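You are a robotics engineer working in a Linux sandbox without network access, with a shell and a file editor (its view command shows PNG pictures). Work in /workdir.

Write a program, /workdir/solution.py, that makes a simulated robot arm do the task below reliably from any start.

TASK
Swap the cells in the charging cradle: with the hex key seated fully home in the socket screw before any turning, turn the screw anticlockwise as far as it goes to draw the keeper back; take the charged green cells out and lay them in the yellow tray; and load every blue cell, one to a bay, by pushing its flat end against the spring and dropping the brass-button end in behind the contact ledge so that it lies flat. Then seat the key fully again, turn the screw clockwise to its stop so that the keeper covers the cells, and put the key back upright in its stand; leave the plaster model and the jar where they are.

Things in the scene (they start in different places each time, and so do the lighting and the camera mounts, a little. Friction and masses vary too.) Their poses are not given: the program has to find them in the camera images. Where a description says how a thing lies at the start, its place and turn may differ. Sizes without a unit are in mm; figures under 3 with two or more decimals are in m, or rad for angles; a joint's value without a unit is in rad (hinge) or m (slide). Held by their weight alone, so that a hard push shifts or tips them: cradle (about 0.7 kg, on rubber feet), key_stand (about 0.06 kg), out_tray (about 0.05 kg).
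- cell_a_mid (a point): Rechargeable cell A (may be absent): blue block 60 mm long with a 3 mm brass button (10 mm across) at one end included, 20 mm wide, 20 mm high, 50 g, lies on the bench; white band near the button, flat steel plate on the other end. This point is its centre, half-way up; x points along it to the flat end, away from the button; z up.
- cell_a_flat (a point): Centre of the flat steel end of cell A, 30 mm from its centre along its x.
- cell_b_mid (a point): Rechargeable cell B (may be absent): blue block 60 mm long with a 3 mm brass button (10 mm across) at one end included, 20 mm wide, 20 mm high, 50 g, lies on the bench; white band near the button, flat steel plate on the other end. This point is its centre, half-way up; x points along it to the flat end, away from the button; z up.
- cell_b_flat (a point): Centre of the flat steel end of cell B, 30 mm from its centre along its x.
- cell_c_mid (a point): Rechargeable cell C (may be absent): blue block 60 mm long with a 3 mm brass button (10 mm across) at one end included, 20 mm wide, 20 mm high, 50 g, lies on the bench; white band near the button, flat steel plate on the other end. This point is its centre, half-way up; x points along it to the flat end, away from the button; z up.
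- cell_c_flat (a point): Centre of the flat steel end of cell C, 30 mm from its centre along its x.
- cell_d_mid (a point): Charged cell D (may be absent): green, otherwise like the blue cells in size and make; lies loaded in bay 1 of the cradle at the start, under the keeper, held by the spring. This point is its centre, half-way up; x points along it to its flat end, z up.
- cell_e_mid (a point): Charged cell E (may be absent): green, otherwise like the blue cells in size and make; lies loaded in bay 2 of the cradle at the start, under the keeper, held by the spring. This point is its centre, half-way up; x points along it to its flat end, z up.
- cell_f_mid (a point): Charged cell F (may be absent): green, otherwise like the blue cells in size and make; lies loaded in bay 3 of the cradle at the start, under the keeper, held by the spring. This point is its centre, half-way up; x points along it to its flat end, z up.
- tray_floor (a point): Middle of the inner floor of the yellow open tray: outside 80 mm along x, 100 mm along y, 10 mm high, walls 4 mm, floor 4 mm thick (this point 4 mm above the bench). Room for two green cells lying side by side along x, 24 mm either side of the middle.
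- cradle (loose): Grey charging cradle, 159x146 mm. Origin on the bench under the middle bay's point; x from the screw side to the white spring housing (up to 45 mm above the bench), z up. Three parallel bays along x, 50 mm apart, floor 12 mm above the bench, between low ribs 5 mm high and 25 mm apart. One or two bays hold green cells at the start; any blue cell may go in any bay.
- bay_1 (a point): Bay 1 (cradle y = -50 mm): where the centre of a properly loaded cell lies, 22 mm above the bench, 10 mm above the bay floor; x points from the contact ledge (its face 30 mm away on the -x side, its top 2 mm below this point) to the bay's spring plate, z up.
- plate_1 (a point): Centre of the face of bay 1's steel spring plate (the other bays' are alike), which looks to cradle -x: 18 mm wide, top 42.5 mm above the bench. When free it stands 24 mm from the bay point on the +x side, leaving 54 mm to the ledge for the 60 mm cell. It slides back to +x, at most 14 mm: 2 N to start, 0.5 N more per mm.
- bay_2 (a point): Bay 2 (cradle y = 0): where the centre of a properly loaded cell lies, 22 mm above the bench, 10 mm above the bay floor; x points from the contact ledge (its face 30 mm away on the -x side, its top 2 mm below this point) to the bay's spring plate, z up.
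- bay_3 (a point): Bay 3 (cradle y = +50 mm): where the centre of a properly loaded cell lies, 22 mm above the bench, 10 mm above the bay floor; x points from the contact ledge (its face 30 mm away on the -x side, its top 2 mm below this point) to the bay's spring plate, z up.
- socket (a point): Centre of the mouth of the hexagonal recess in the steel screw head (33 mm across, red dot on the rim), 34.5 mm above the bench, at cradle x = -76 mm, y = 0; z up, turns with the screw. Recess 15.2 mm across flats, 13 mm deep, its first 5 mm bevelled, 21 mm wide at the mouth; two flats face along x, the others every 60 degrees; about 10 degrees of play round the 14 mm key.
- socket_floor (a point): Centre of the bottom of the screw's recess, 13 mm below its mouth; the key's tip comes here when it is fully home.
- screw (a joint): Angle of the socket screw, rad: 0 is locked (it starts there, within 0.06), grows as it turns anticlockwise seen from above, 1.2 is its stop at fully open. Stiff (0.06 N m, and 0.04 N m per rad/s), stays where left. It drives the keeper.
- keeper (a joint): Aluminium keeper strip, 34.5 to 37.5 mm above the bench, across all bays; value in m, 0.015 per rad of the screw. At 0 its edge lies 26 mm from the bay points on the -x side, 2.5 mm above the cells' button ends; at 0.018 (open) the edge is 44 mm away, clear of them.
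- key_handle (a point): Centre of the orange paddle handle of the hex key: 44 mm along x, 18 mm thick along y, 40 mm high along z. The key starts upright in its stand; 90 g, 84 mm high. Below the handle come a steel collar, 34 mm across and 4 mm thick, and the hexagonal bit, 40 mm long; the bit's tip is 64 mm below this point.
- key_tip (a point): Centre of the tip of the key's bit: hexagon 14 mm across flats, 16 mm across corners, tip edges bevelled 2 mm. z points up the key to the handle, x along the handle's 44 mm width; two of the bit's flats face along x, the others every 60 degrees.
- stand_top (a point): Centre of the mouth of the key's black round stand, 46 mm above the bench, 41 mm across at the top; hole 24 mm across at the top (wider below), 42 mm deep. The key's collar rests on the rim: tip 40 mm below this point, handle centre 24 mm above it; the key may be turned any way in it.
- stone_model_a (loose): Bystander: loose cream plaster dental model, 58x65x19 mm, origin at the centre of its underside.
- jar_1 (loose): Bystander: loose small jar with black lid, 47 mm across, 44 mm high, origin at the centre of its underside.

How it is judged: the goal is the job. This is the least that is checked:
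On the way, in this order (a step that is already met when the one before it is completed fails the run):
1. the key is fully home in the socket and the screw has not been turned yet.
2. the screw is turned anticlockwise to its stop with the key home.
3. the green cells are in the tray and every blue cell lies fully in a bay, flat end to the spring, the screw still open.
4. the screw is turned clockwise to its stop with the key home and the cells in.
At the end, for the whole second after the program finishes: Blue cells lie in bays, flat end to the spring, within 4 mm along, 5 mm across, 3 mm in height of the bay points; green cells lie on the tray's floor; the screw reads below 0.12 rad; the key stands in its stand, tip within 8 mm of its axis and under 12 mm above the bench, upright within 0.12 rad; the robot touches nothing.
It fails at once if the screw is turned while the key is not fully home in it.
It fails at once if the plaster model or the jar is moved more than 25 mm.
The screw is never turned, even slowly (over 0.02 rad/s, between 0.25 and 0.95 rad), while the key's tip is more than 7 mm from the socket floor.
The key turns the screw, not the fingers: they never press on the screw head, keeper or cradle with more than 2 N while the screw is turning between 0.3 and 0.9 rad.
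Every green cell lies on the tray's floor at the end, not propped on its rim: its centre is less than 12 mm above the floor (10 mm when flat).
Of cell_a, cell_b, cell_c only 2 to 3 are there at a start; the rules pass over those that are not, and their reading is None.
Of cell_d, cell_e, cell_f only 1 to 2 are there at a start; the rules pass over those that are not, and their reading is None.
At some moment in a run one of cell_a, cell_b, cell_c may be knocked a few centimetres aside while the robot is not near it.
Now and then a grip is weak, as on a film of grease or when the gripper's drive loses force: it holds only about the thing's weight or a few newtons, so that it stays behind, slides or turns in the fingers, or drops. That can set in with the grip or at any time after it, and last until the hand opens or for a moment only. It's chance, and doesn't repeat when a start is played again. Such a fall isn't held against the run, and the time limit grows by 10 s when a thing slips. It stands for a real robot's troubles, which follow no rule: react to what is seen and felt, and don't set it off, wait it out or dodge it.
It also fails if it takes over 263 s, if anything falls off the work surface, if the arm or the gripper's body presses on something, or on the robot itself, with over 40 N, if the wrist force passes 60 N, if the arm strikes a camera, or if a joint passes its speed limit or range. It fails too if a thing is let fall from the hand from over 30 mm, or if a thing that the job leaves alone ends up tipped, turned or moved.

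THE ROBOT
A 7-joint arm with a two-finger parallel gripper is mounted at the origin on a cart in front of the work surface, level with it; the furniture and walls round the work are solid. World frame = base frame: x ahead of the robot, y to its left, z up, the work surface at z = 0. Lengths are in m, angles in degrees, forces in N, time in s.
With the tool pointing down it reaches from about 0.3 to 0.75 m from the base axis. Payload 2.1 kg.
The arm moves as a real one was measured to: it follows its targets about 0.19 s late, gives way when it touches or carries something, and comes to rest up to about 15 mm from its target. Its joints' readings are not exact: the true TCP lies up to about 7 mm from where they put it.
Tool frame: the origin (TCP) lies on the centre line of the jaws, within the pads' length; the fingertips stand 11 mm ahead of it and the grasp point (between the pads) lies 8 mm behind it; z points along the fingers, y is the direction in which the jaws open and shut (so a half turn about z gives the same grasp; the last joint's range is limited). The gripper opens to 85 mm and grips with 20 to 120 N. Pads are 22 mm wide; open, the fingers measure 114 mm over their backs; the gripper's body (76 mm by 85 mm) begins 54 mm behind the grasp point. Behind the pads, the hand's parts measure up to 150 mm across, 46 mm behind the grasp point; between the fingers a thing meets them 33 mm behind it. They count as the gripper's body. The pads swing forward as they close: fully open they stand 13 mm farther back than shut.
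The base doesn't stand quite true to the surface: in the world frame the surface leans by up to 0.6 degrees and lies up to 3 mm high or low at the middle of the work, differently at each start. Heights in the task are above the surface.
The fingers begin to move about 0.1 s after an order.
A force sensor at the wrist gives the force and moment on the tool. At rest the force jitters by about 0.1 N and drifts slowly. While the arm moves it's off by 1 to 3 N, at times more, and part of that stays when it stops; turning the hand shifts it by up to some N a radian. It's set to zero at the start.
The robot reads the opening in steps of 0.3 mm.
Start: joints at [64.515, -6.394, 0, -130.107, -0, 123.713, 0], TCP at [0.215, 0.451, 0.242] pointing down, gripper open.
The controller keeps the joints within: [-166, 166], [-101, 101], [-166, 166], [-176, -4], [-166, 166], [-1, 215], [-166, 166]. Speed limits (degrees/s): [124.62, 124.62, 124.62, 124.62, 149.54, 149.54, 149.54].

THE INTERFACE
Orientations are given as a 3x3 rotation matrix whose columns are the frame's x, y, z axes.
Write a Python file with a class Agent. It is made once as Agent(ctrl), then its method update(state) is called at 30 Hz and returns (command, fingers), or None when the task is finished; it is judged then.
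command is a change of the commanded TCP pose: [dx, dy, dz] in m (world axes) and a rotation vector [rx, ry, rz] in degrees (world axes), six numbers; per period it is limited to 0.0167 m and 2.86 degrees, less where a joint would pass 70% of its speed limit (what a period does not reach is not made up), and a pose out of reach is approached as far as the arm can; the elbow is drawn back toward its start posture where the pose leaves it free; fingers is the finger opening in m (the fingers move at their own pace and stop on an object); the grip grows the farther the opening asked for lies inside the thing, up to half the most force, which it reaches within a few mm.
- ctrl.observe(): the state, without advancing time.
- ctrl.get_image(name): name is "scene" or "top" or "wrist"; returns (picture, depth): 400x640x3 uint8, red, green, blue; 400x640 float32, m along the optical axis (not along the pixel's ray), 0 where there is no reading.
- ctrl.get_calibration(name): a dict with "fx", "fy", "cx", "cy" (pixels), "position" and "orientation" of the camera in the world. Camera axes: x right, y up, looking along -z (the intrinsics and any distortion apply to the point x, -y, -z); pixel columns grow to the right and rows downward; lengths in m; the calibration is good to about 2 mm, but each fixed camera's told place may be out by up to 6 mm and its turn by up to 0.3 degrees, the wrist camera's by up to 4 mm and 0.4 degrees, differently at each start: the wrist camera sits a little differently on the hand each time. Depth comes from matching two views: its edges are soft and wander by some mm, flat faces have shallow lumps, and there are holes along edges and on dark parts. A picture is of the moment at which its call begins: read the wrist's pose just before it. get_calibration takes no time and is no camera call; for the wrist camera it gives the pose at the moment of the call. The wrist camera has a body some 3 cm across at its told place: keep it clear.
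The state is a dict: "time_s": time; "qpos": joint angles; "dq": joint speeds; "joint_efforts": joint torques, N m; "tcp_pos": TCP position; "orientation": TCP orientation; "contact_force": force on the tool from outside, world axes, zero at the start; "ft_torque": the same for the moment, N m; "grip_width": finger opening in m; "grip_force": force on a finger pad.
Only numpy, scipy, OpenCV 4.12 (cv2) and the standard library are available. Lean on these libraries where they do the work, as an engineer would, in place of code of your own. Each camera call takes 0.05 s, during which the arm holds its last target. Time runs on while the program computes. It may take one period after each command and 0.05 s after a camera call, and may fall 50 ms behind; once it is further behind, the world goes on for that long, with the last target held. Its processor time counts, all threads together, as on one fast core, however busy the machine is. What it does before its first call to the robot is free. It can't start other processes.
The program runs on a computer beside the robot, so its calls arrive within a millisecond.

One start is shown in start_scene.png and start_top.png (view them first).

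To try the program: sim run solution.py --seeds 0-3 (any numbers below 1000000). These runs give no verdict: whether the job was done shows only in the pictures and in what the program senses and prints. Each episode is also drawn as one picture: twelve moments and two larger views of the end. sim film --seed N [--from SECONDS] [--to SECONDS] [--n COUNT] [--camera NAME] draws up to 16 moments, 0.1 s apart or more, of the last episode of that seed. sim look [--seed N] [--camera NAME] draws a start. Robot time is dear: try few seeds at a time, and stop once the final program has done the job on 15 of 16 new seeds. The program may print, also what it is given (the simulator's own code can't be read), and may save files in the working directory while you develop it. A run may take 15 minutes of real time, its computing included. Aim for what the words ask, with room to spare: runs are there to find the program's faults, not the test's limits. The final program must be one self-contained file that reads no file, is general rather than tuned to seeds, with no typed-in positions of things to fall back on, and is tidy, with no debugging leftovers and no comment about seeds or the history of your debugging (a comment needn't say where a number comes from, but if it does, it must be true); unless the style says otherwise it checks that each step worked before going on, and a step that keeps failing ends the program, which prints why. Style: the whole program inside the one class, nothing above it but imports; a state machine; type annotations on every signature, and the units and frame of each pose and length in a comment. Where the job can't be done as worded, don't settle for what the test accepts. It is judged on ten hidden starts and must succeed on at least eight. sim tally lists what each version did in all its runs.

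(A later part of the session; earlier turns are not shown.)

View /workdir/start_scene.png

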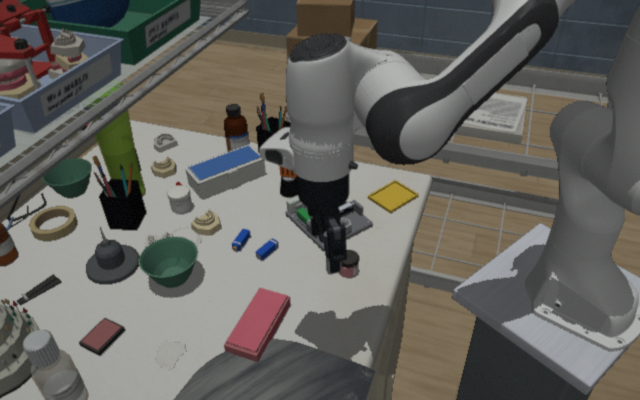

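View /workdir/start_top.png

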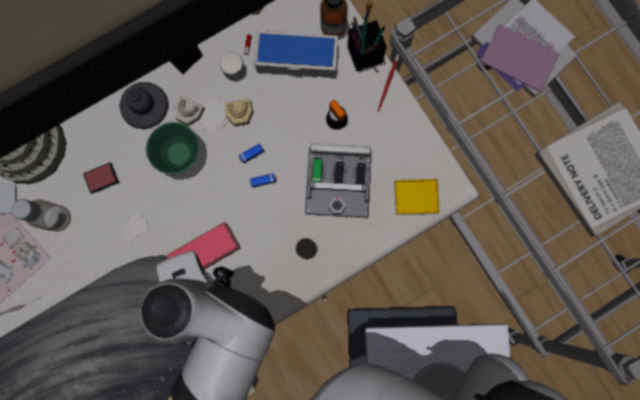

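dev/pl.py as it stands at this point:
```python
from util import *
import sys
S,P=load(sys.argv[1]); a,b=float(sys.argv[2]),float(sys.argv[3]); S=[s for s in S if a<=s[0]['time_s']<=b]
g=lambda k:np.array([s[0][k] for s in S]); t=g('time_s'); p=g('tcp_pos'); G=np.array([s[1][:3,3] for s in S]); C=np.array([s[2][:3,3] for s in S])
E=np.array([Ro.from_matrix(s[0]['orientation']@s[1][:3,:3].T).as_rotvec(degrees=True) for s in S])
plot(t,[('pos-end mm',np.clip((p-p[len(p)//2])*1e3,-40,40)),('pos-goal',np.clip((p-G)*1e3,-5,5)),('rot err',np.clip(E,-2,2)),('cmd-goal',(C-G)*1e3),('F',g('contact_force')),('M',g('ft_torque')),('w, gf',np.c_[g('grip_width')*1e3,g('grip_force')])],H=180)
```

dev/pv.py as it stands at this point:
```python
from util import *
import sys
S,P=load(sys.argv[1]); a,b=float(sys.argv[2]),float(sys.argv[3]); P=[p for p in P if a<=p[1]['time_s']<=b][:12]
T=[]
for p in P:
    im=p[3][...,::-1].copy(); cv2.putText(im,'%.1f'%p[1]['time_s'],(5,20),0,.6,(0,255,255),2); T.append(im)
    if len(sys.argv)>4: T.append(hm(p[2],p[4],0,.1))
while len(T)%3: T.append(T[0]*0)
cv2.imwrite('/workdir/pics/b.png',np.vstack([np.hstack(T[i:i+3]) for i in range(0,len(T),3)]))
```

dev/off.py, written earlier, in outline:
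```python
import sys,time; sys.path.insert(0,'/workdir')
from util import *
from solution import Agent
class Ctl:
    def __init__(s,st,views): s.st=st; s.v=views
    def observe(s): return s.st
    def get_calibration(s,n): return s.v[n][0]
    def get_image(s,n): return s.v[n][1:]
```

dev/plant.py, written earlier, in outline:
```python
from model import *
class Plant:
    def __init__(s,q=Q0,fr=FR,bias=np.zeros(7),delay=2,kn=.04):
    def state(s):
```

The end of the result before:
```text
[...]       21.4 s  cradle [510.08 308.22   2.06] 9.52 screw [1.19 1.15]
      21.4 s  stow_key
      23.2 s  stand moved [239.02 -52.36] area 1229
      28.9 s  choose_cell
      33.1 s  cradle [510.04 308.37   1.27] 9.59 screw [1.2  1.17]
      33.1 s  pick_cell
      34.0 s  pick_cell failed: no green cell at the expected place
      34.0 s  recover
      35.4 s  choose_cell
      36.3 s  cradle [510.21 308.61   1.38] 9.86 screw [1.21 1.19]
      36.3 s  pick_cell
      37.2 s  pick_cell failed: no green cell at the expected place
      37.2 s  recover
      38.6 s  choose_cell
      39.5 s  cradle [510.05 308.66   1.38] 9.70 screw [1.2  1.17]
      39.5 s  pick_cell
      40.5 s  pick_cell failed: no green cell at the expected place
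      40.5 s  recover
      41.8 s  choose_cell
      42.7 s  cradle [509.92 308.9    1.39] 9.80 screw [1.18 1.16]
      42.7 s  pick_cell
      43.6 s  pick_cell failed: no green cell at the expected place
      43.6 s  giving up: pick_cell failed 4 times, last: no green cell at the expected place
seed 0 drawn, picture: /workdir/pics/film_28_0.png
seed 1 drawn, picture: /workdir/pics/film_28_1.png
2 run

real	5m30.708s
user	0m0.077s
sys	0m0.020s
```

```bash
cd /workdir/dev; grep -E 'hold|WEAK' ../out.txt | head -32; python3 pl.py 0 12 24; cp ../pics/a.png ../pics/c.png; python3 pl.py 0 37 48; cp ../pics/a.png ../pics/d.png; python3 pl.py 0 112 123; python3 pv.py 1 33 35;cp ../pics/b.png ../pics/e.png;  python3 pv.py 0 41 70
```

View /workdir/pics/c.png

View /workdir/pics/d.png

View /workdir/pics/a.png

View /workdir/pics/b.png

View /workdir/pics/e.png

```text
       8.7 s  WEAK True 31.7 w 17.7
      10.0 s  hold [-1.6  -0.14  0.08] n 293 grip 16
      11.9 s  hold [-0.04  0.11 -0.04] n 293 grip 16
      14.1 s  hold [ 0.12 -0.06 -0.13] n 297 grip 16
      15.8 s  hold [-0.55  3.51  0.77] n 290 grip 16
      22.2 s  hold [-0.14 -0.09 -0.43] n 288 grip 16
      23.9 s  hold [ 0.07 -0.02 -0.06] n 287 grip 16
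      25.9 s  hold [-0.04 -0.06 -0.66] n 286 grip 16
      29.6 s  WEAK False 18.3 w 17.7
      39.8 s  WEAK True 24.8 w 19.3
      41.1 s  hold [-6.02 -2.12 -3.28] n 299 grip 18
      43.2 s  hold [-0.05  0.03 -0.04] n 295 grip 18
      45.1 s  WEAK False 19.5 w 19.6
      57.9 s  hold [ 4.16  0.46 -0.99] n 285 grip 61
      58.5 s  hold [ 0.12 -0.02  0.18] n 282 grip 61
      76.5 s  hold [ 4.01  0.11 -0.78] n 283 grip 61
      77.2 s  hold [ 0.13 -0.05 -0.21] n 277 grip 61
      95.2 s  hold [ 4.09  0.2  -1.21] n 286 grip 61
      95.9 s  hold [ 0.12 -0.05  0.5 ] n 276 grip 61
     112.7 s  hold [ 2.69  0.44 -0.42] n 277 grip 61
     116.8 s  hold [-0.03  0.   -0.47] n 280 grip 61
     132.5 s  hold [ 4.34  0.28 -0.95] n 284 grip 61
       9.4 s  hold [-1.3  -0.25 -0.43] n 295 grip 59
      11.2 s  hold [-0.09  0.09 -0.65] n 298 grip 58
      12.2 s  hold [ 0.07 -0.05 -0.45] n 300 grip 58
      13.6 s  hold [-0.02  0.01 -0.02] n 300 grip 59
      14.6 s  WEAK True 31.8 w 17.7
      14.8 s  WEAK False 60.0 w 17.4
      19.6 s  hold [ 1.28  1.37 -1.  ] n 282 grip 59
      21.4 s  hold [-0.06  0.04 -1.05] n 281 grip 59
      23.2 s  hold [ 0.21 -0.08 -0.95] n 300 grip 59
```

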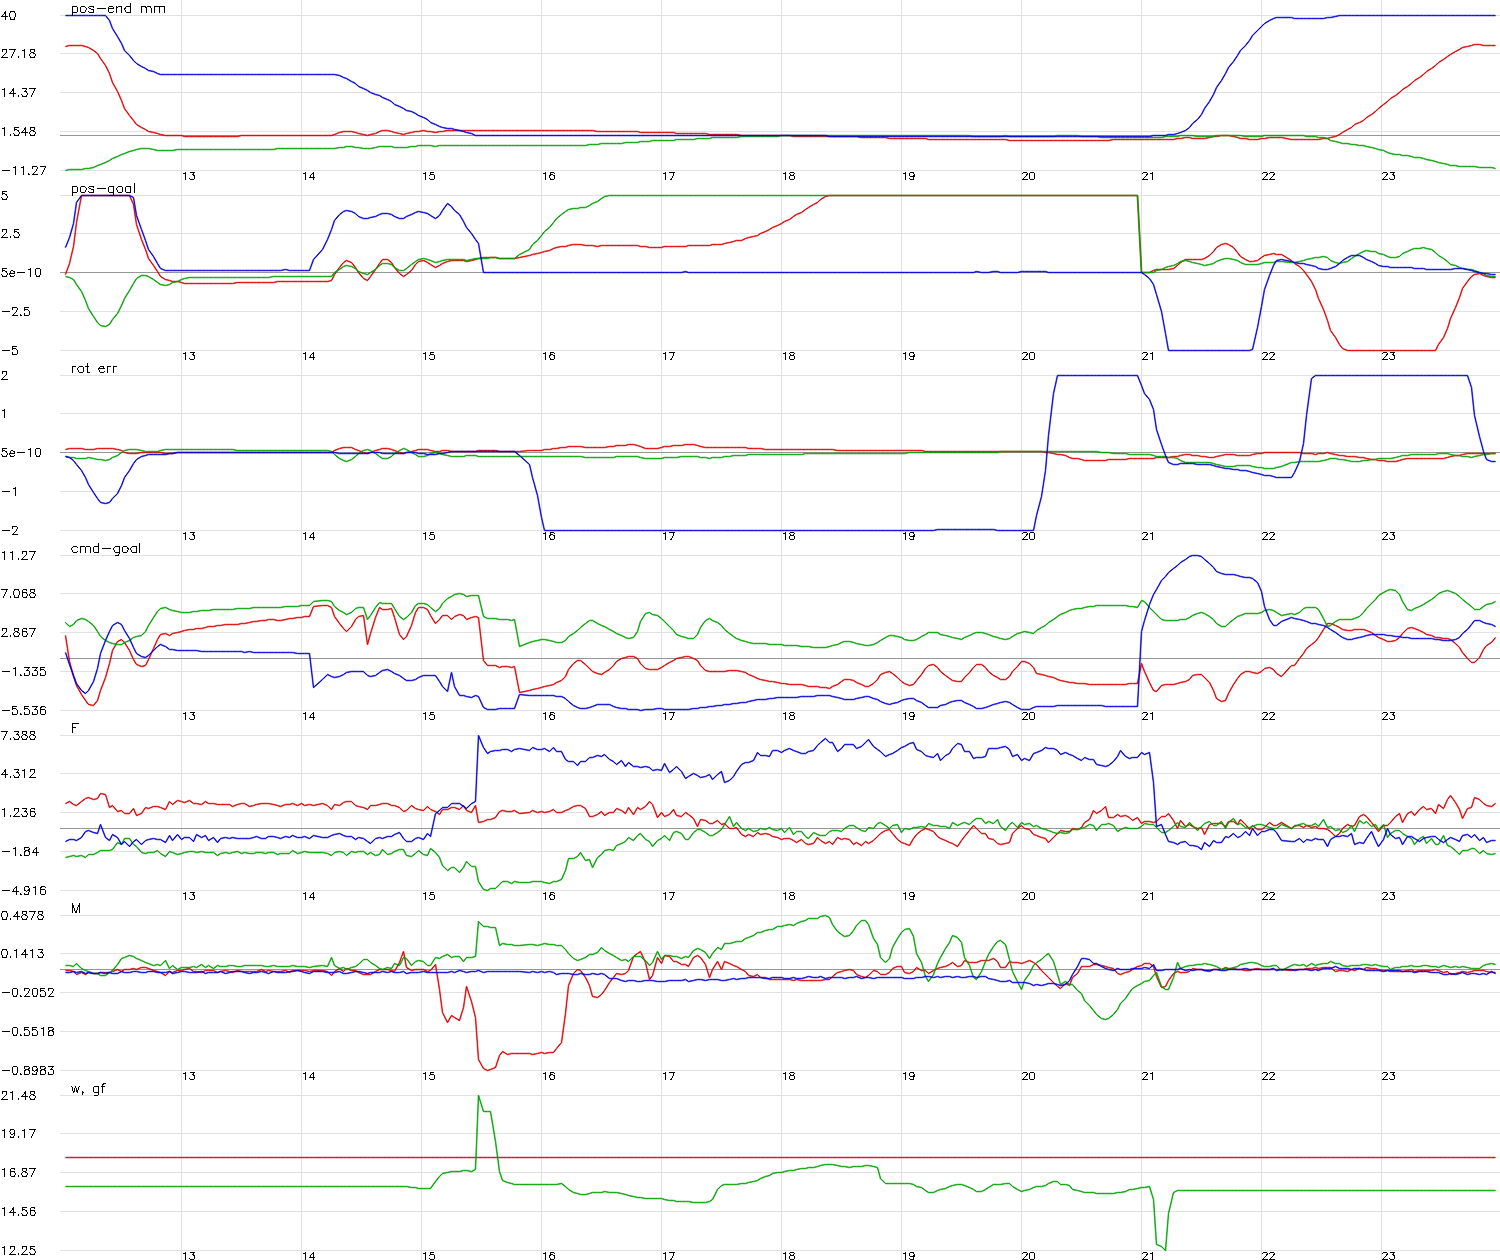

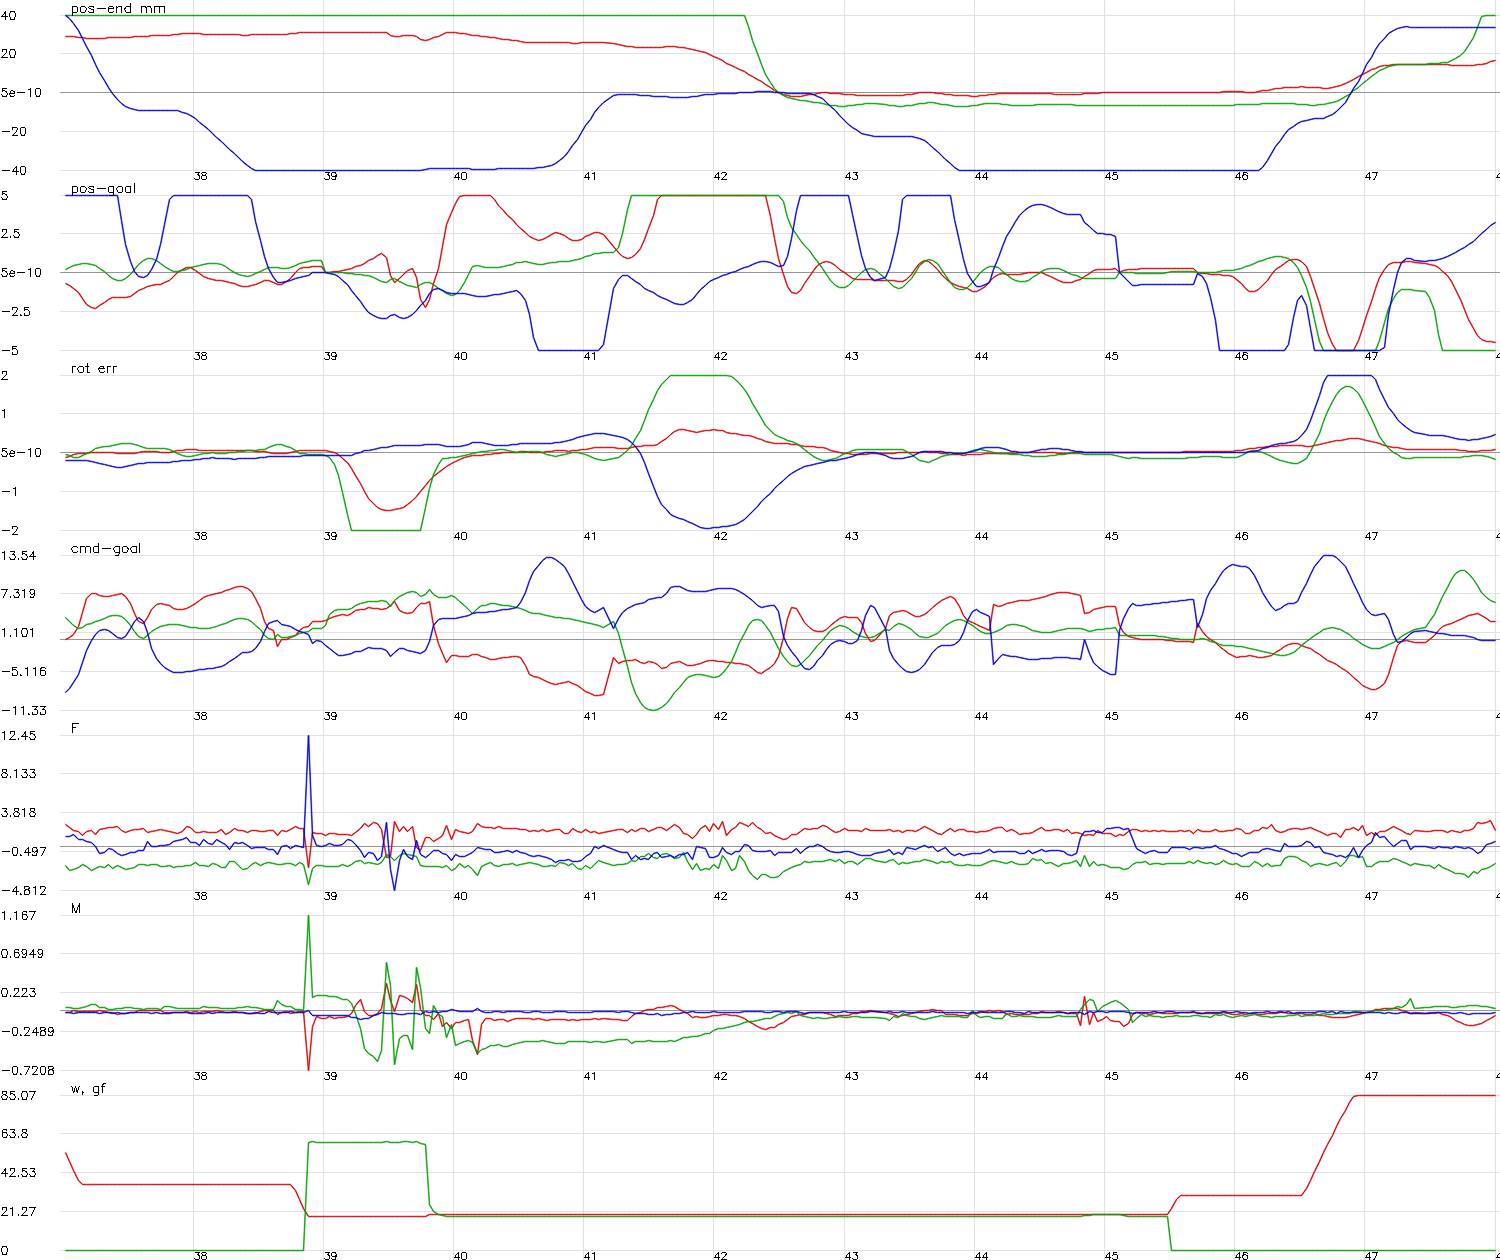

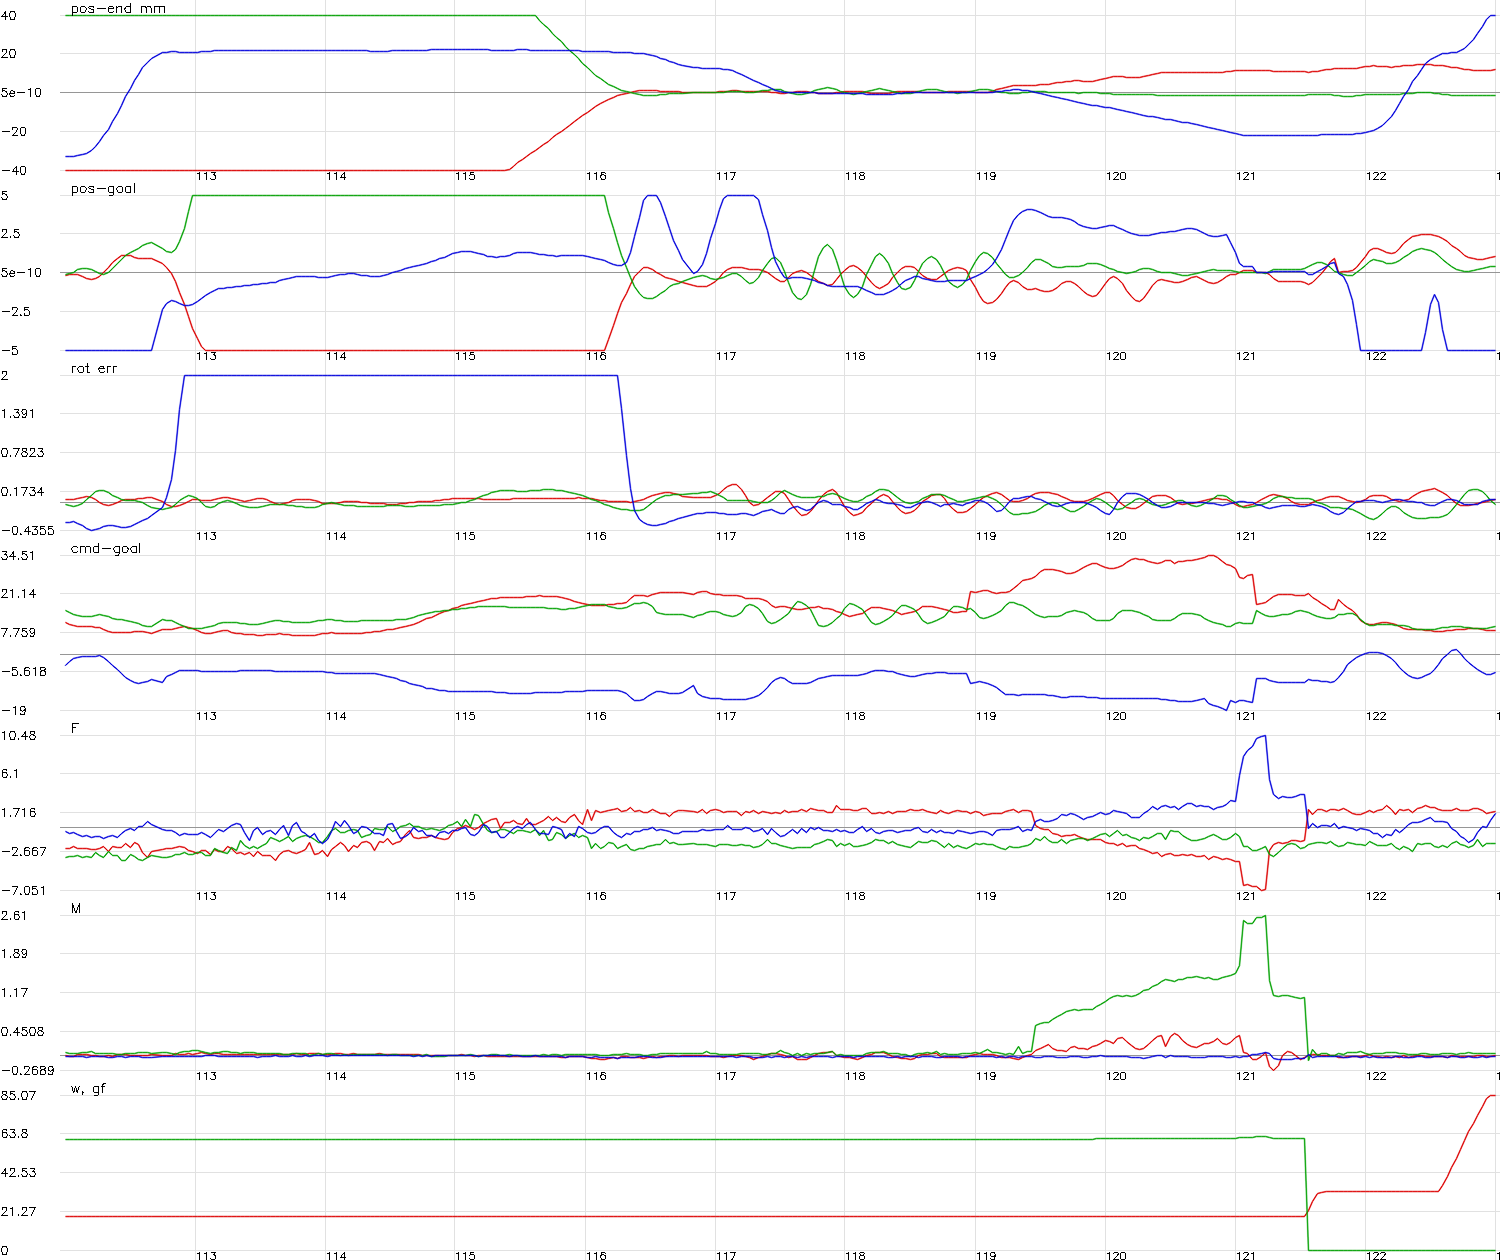

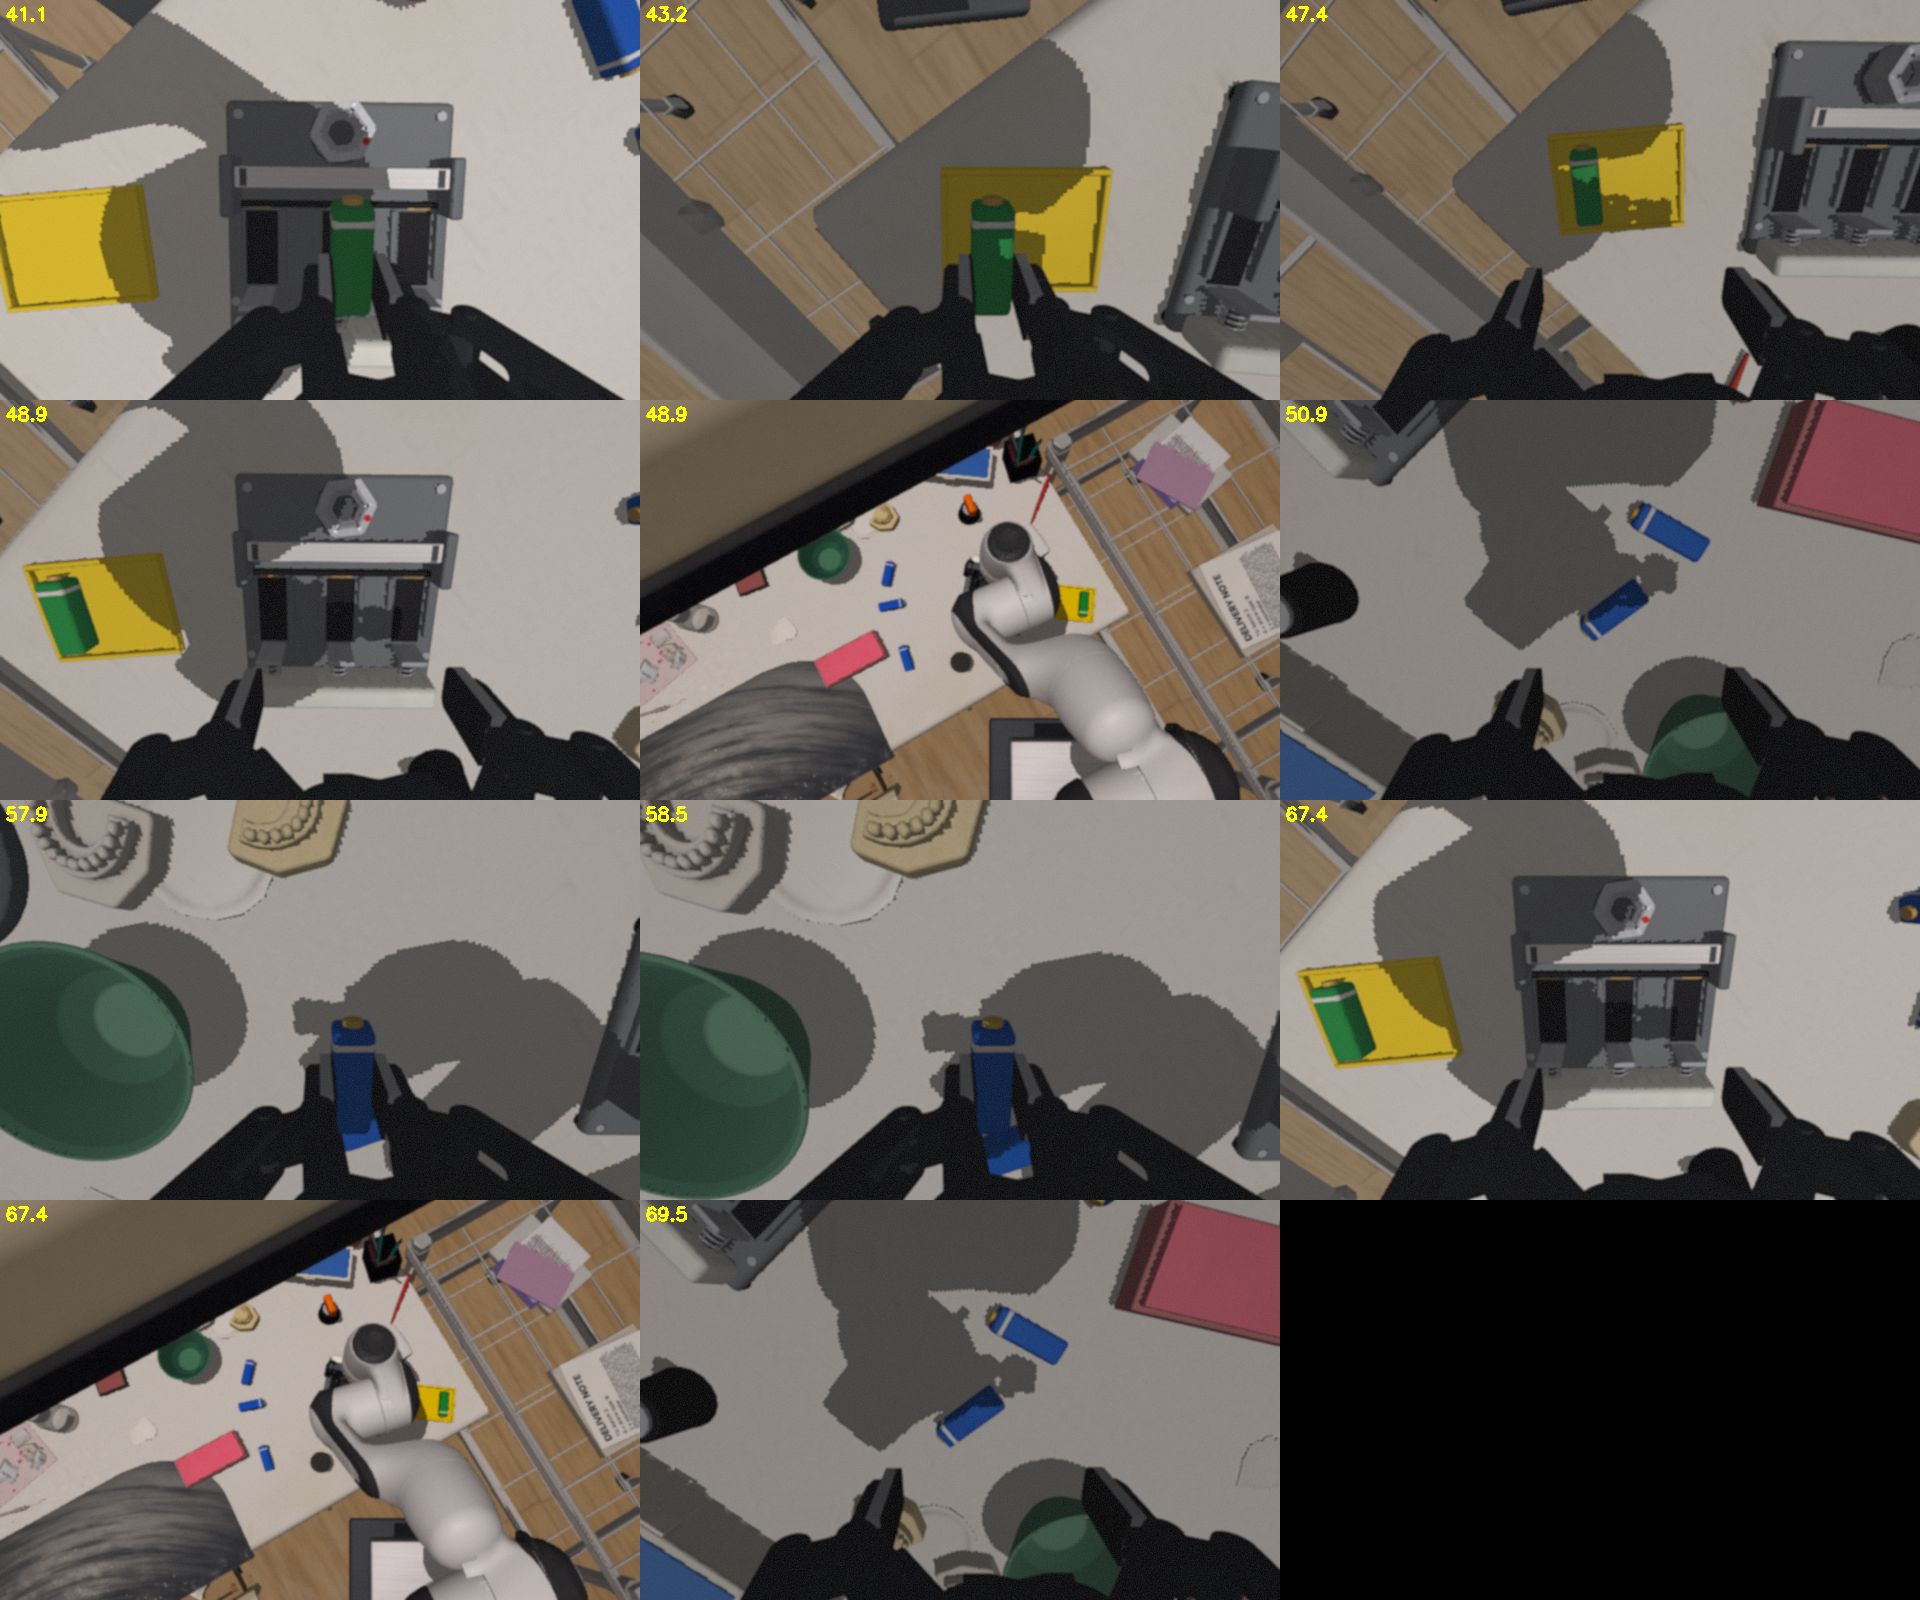

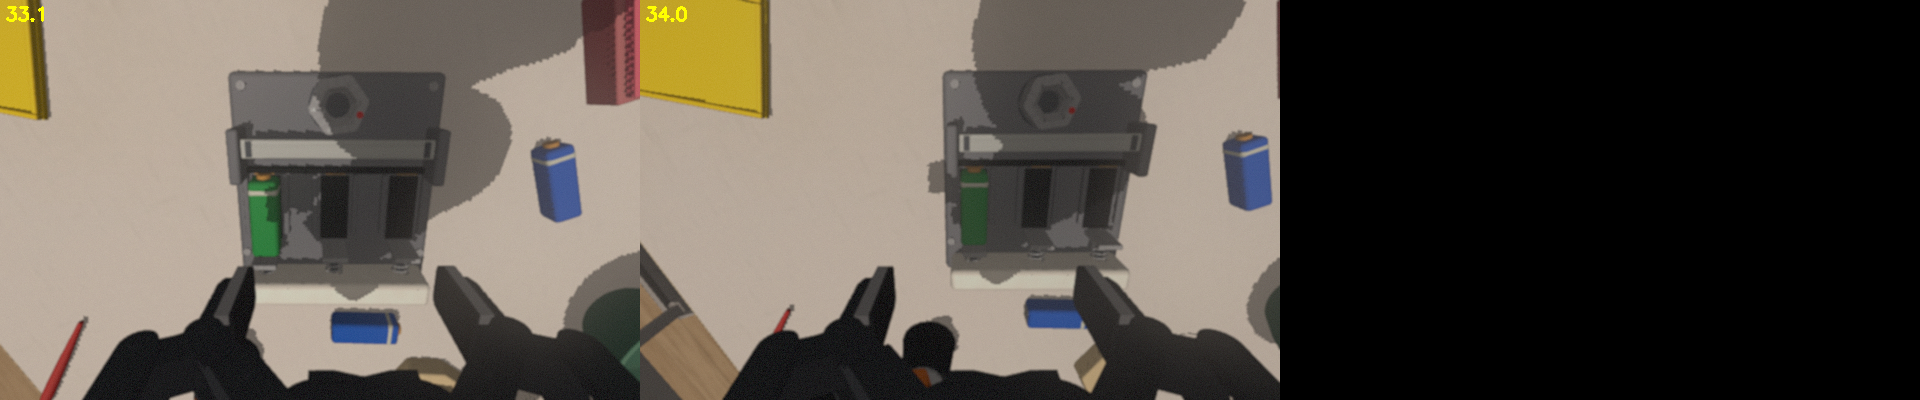

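```bash
cd /workdir/dev; cat > a7.py <<'E'
from off import *
from plant import *
for seed,(a,b) in((0,(16.7,19.8)),(1,(15.0,17.5))):
    S,P=load(seed); T=[s[0] for s in S if a<s[0]['time_s']<b]
    A=np.vstack([np.c_[s['orientation'][:2,:2],-np.eye(2)] for s in T]); y=np.concatenate([-(s['tcp_pos'][:2]+s['orientation'][:2,2]*.055) for s in T])
    c=np.linalg.lstsq(A,y,rcond=None)[0]; h=[p for p in P if p[1]['time_s']>b][0][5]['held']; print('axis in tool',c[:2]*1e3,(A@c-y).std()*1e3,'held',h[:3,3]*1e3,(h@[0,0,-.064,1])[:3]*1e3)
S,P=load(0); t=np.array([s[0]['time_s'] for s in S]); C=np.array([s[2][:3,3] for s in S]); G=np.array([s[1][:3,3] for s in S])
Rr=np.array([Ro.from_matrix(s[2][:3,:3]@s[1][:3,:3].T).as_rotvec(degrees=True) for s in S])
dq=[0*np.zeros(7)]
for i in range(1,len(S)):
    J=fk(np.radians(S[i][0]['qpos']),.2694)[2]; dq.append(np.degrees(np.linalg.pinv(J)@Agent._twist(S[i][2],S[i-1][2]))*30)
plot(t,[('cmd-goal',(C-G)*1e3),('rot',Rr),('dq',np.array(dq)),('q',[s[0]['qpos'] for s in S])],H=300)
S,P=load(1)
for p in P[-3:]:
    hsv=cv2.cvtColor(cv2.GaussianBlur(p[3],(3,3),.6),cv2.COLOR_RGB2HSV); print(p[1]['time_s'],[ (hsv[v,u],p[3][v,u]) for u,v in((335,210),(265,215),(100,200),(300,130),(612,175))])
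E
python3 a7.py
```

View /workdir/pics/a.png

```text
axis in tool [-3.2725  0.3772] 0.12508730732993004 held [-1.9689  0.     -7.9484] [-1.9132  0.     56.0516]
axis in tool [-0.538   0.1612] 0.01850515528256271 held [-1.5819  0.     -4.2394] [-1.6126  0.     59.7605]
40.45 [(array([60, 96, 72], dtype=uint8), array([46, 72, 47], dtype=uint8)), (array([ 15,  39, 182], dtype=uint8), array([183, 168, 154], dtype=uint8)), (array([ 15,  40, 180], dtype=uint8), array([181, 167, 151], dtype=uint8)), (array([ 15,  40, 178], dtype=uint8), array([178, 165, 150], dtype=uint8)), (array([112, 138, 140], dtype=uint8), array([ 65,  86, 140], dtype=uint8))]
42.7333 [(array([70, 25, 31], dtype=uint8), array([24, 28, 27], dtype=uint8)), (array([ 64, 144, 119], dtype=uint8), array([ 56, 122,  63], dtype=uint8)), (array([ 16,  40, 186], dtype=uint8), array([185, 172, 157], dtype=uint8)), (array([  0,  12, 108], dtype=uint8), array([111, 105, 106], dtype=uint8)), (array([ 14,  37, 185], dtype=uint8), array([184, 171, 157], dtype=uint8))]
43.65 [(array([ 59, 101,  71], dtype=uint8), array([46, 71, 43], dtype=uint8)), (array([ 15,  40, 180], dtype=uint8), array([180, 165, 151], dtype=uint8)), (array([ 14,  41, 180], dtype=uint8), array([183, 167, 152], dtype=uint8)), (array([ 15,  40, 178], dtype=uint8), array([177, 163, 150], dtype=uint8)), (array([112, 136, 141], dtype=uint8), array([ 68,  87, 142], dtype=uint8))]
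```

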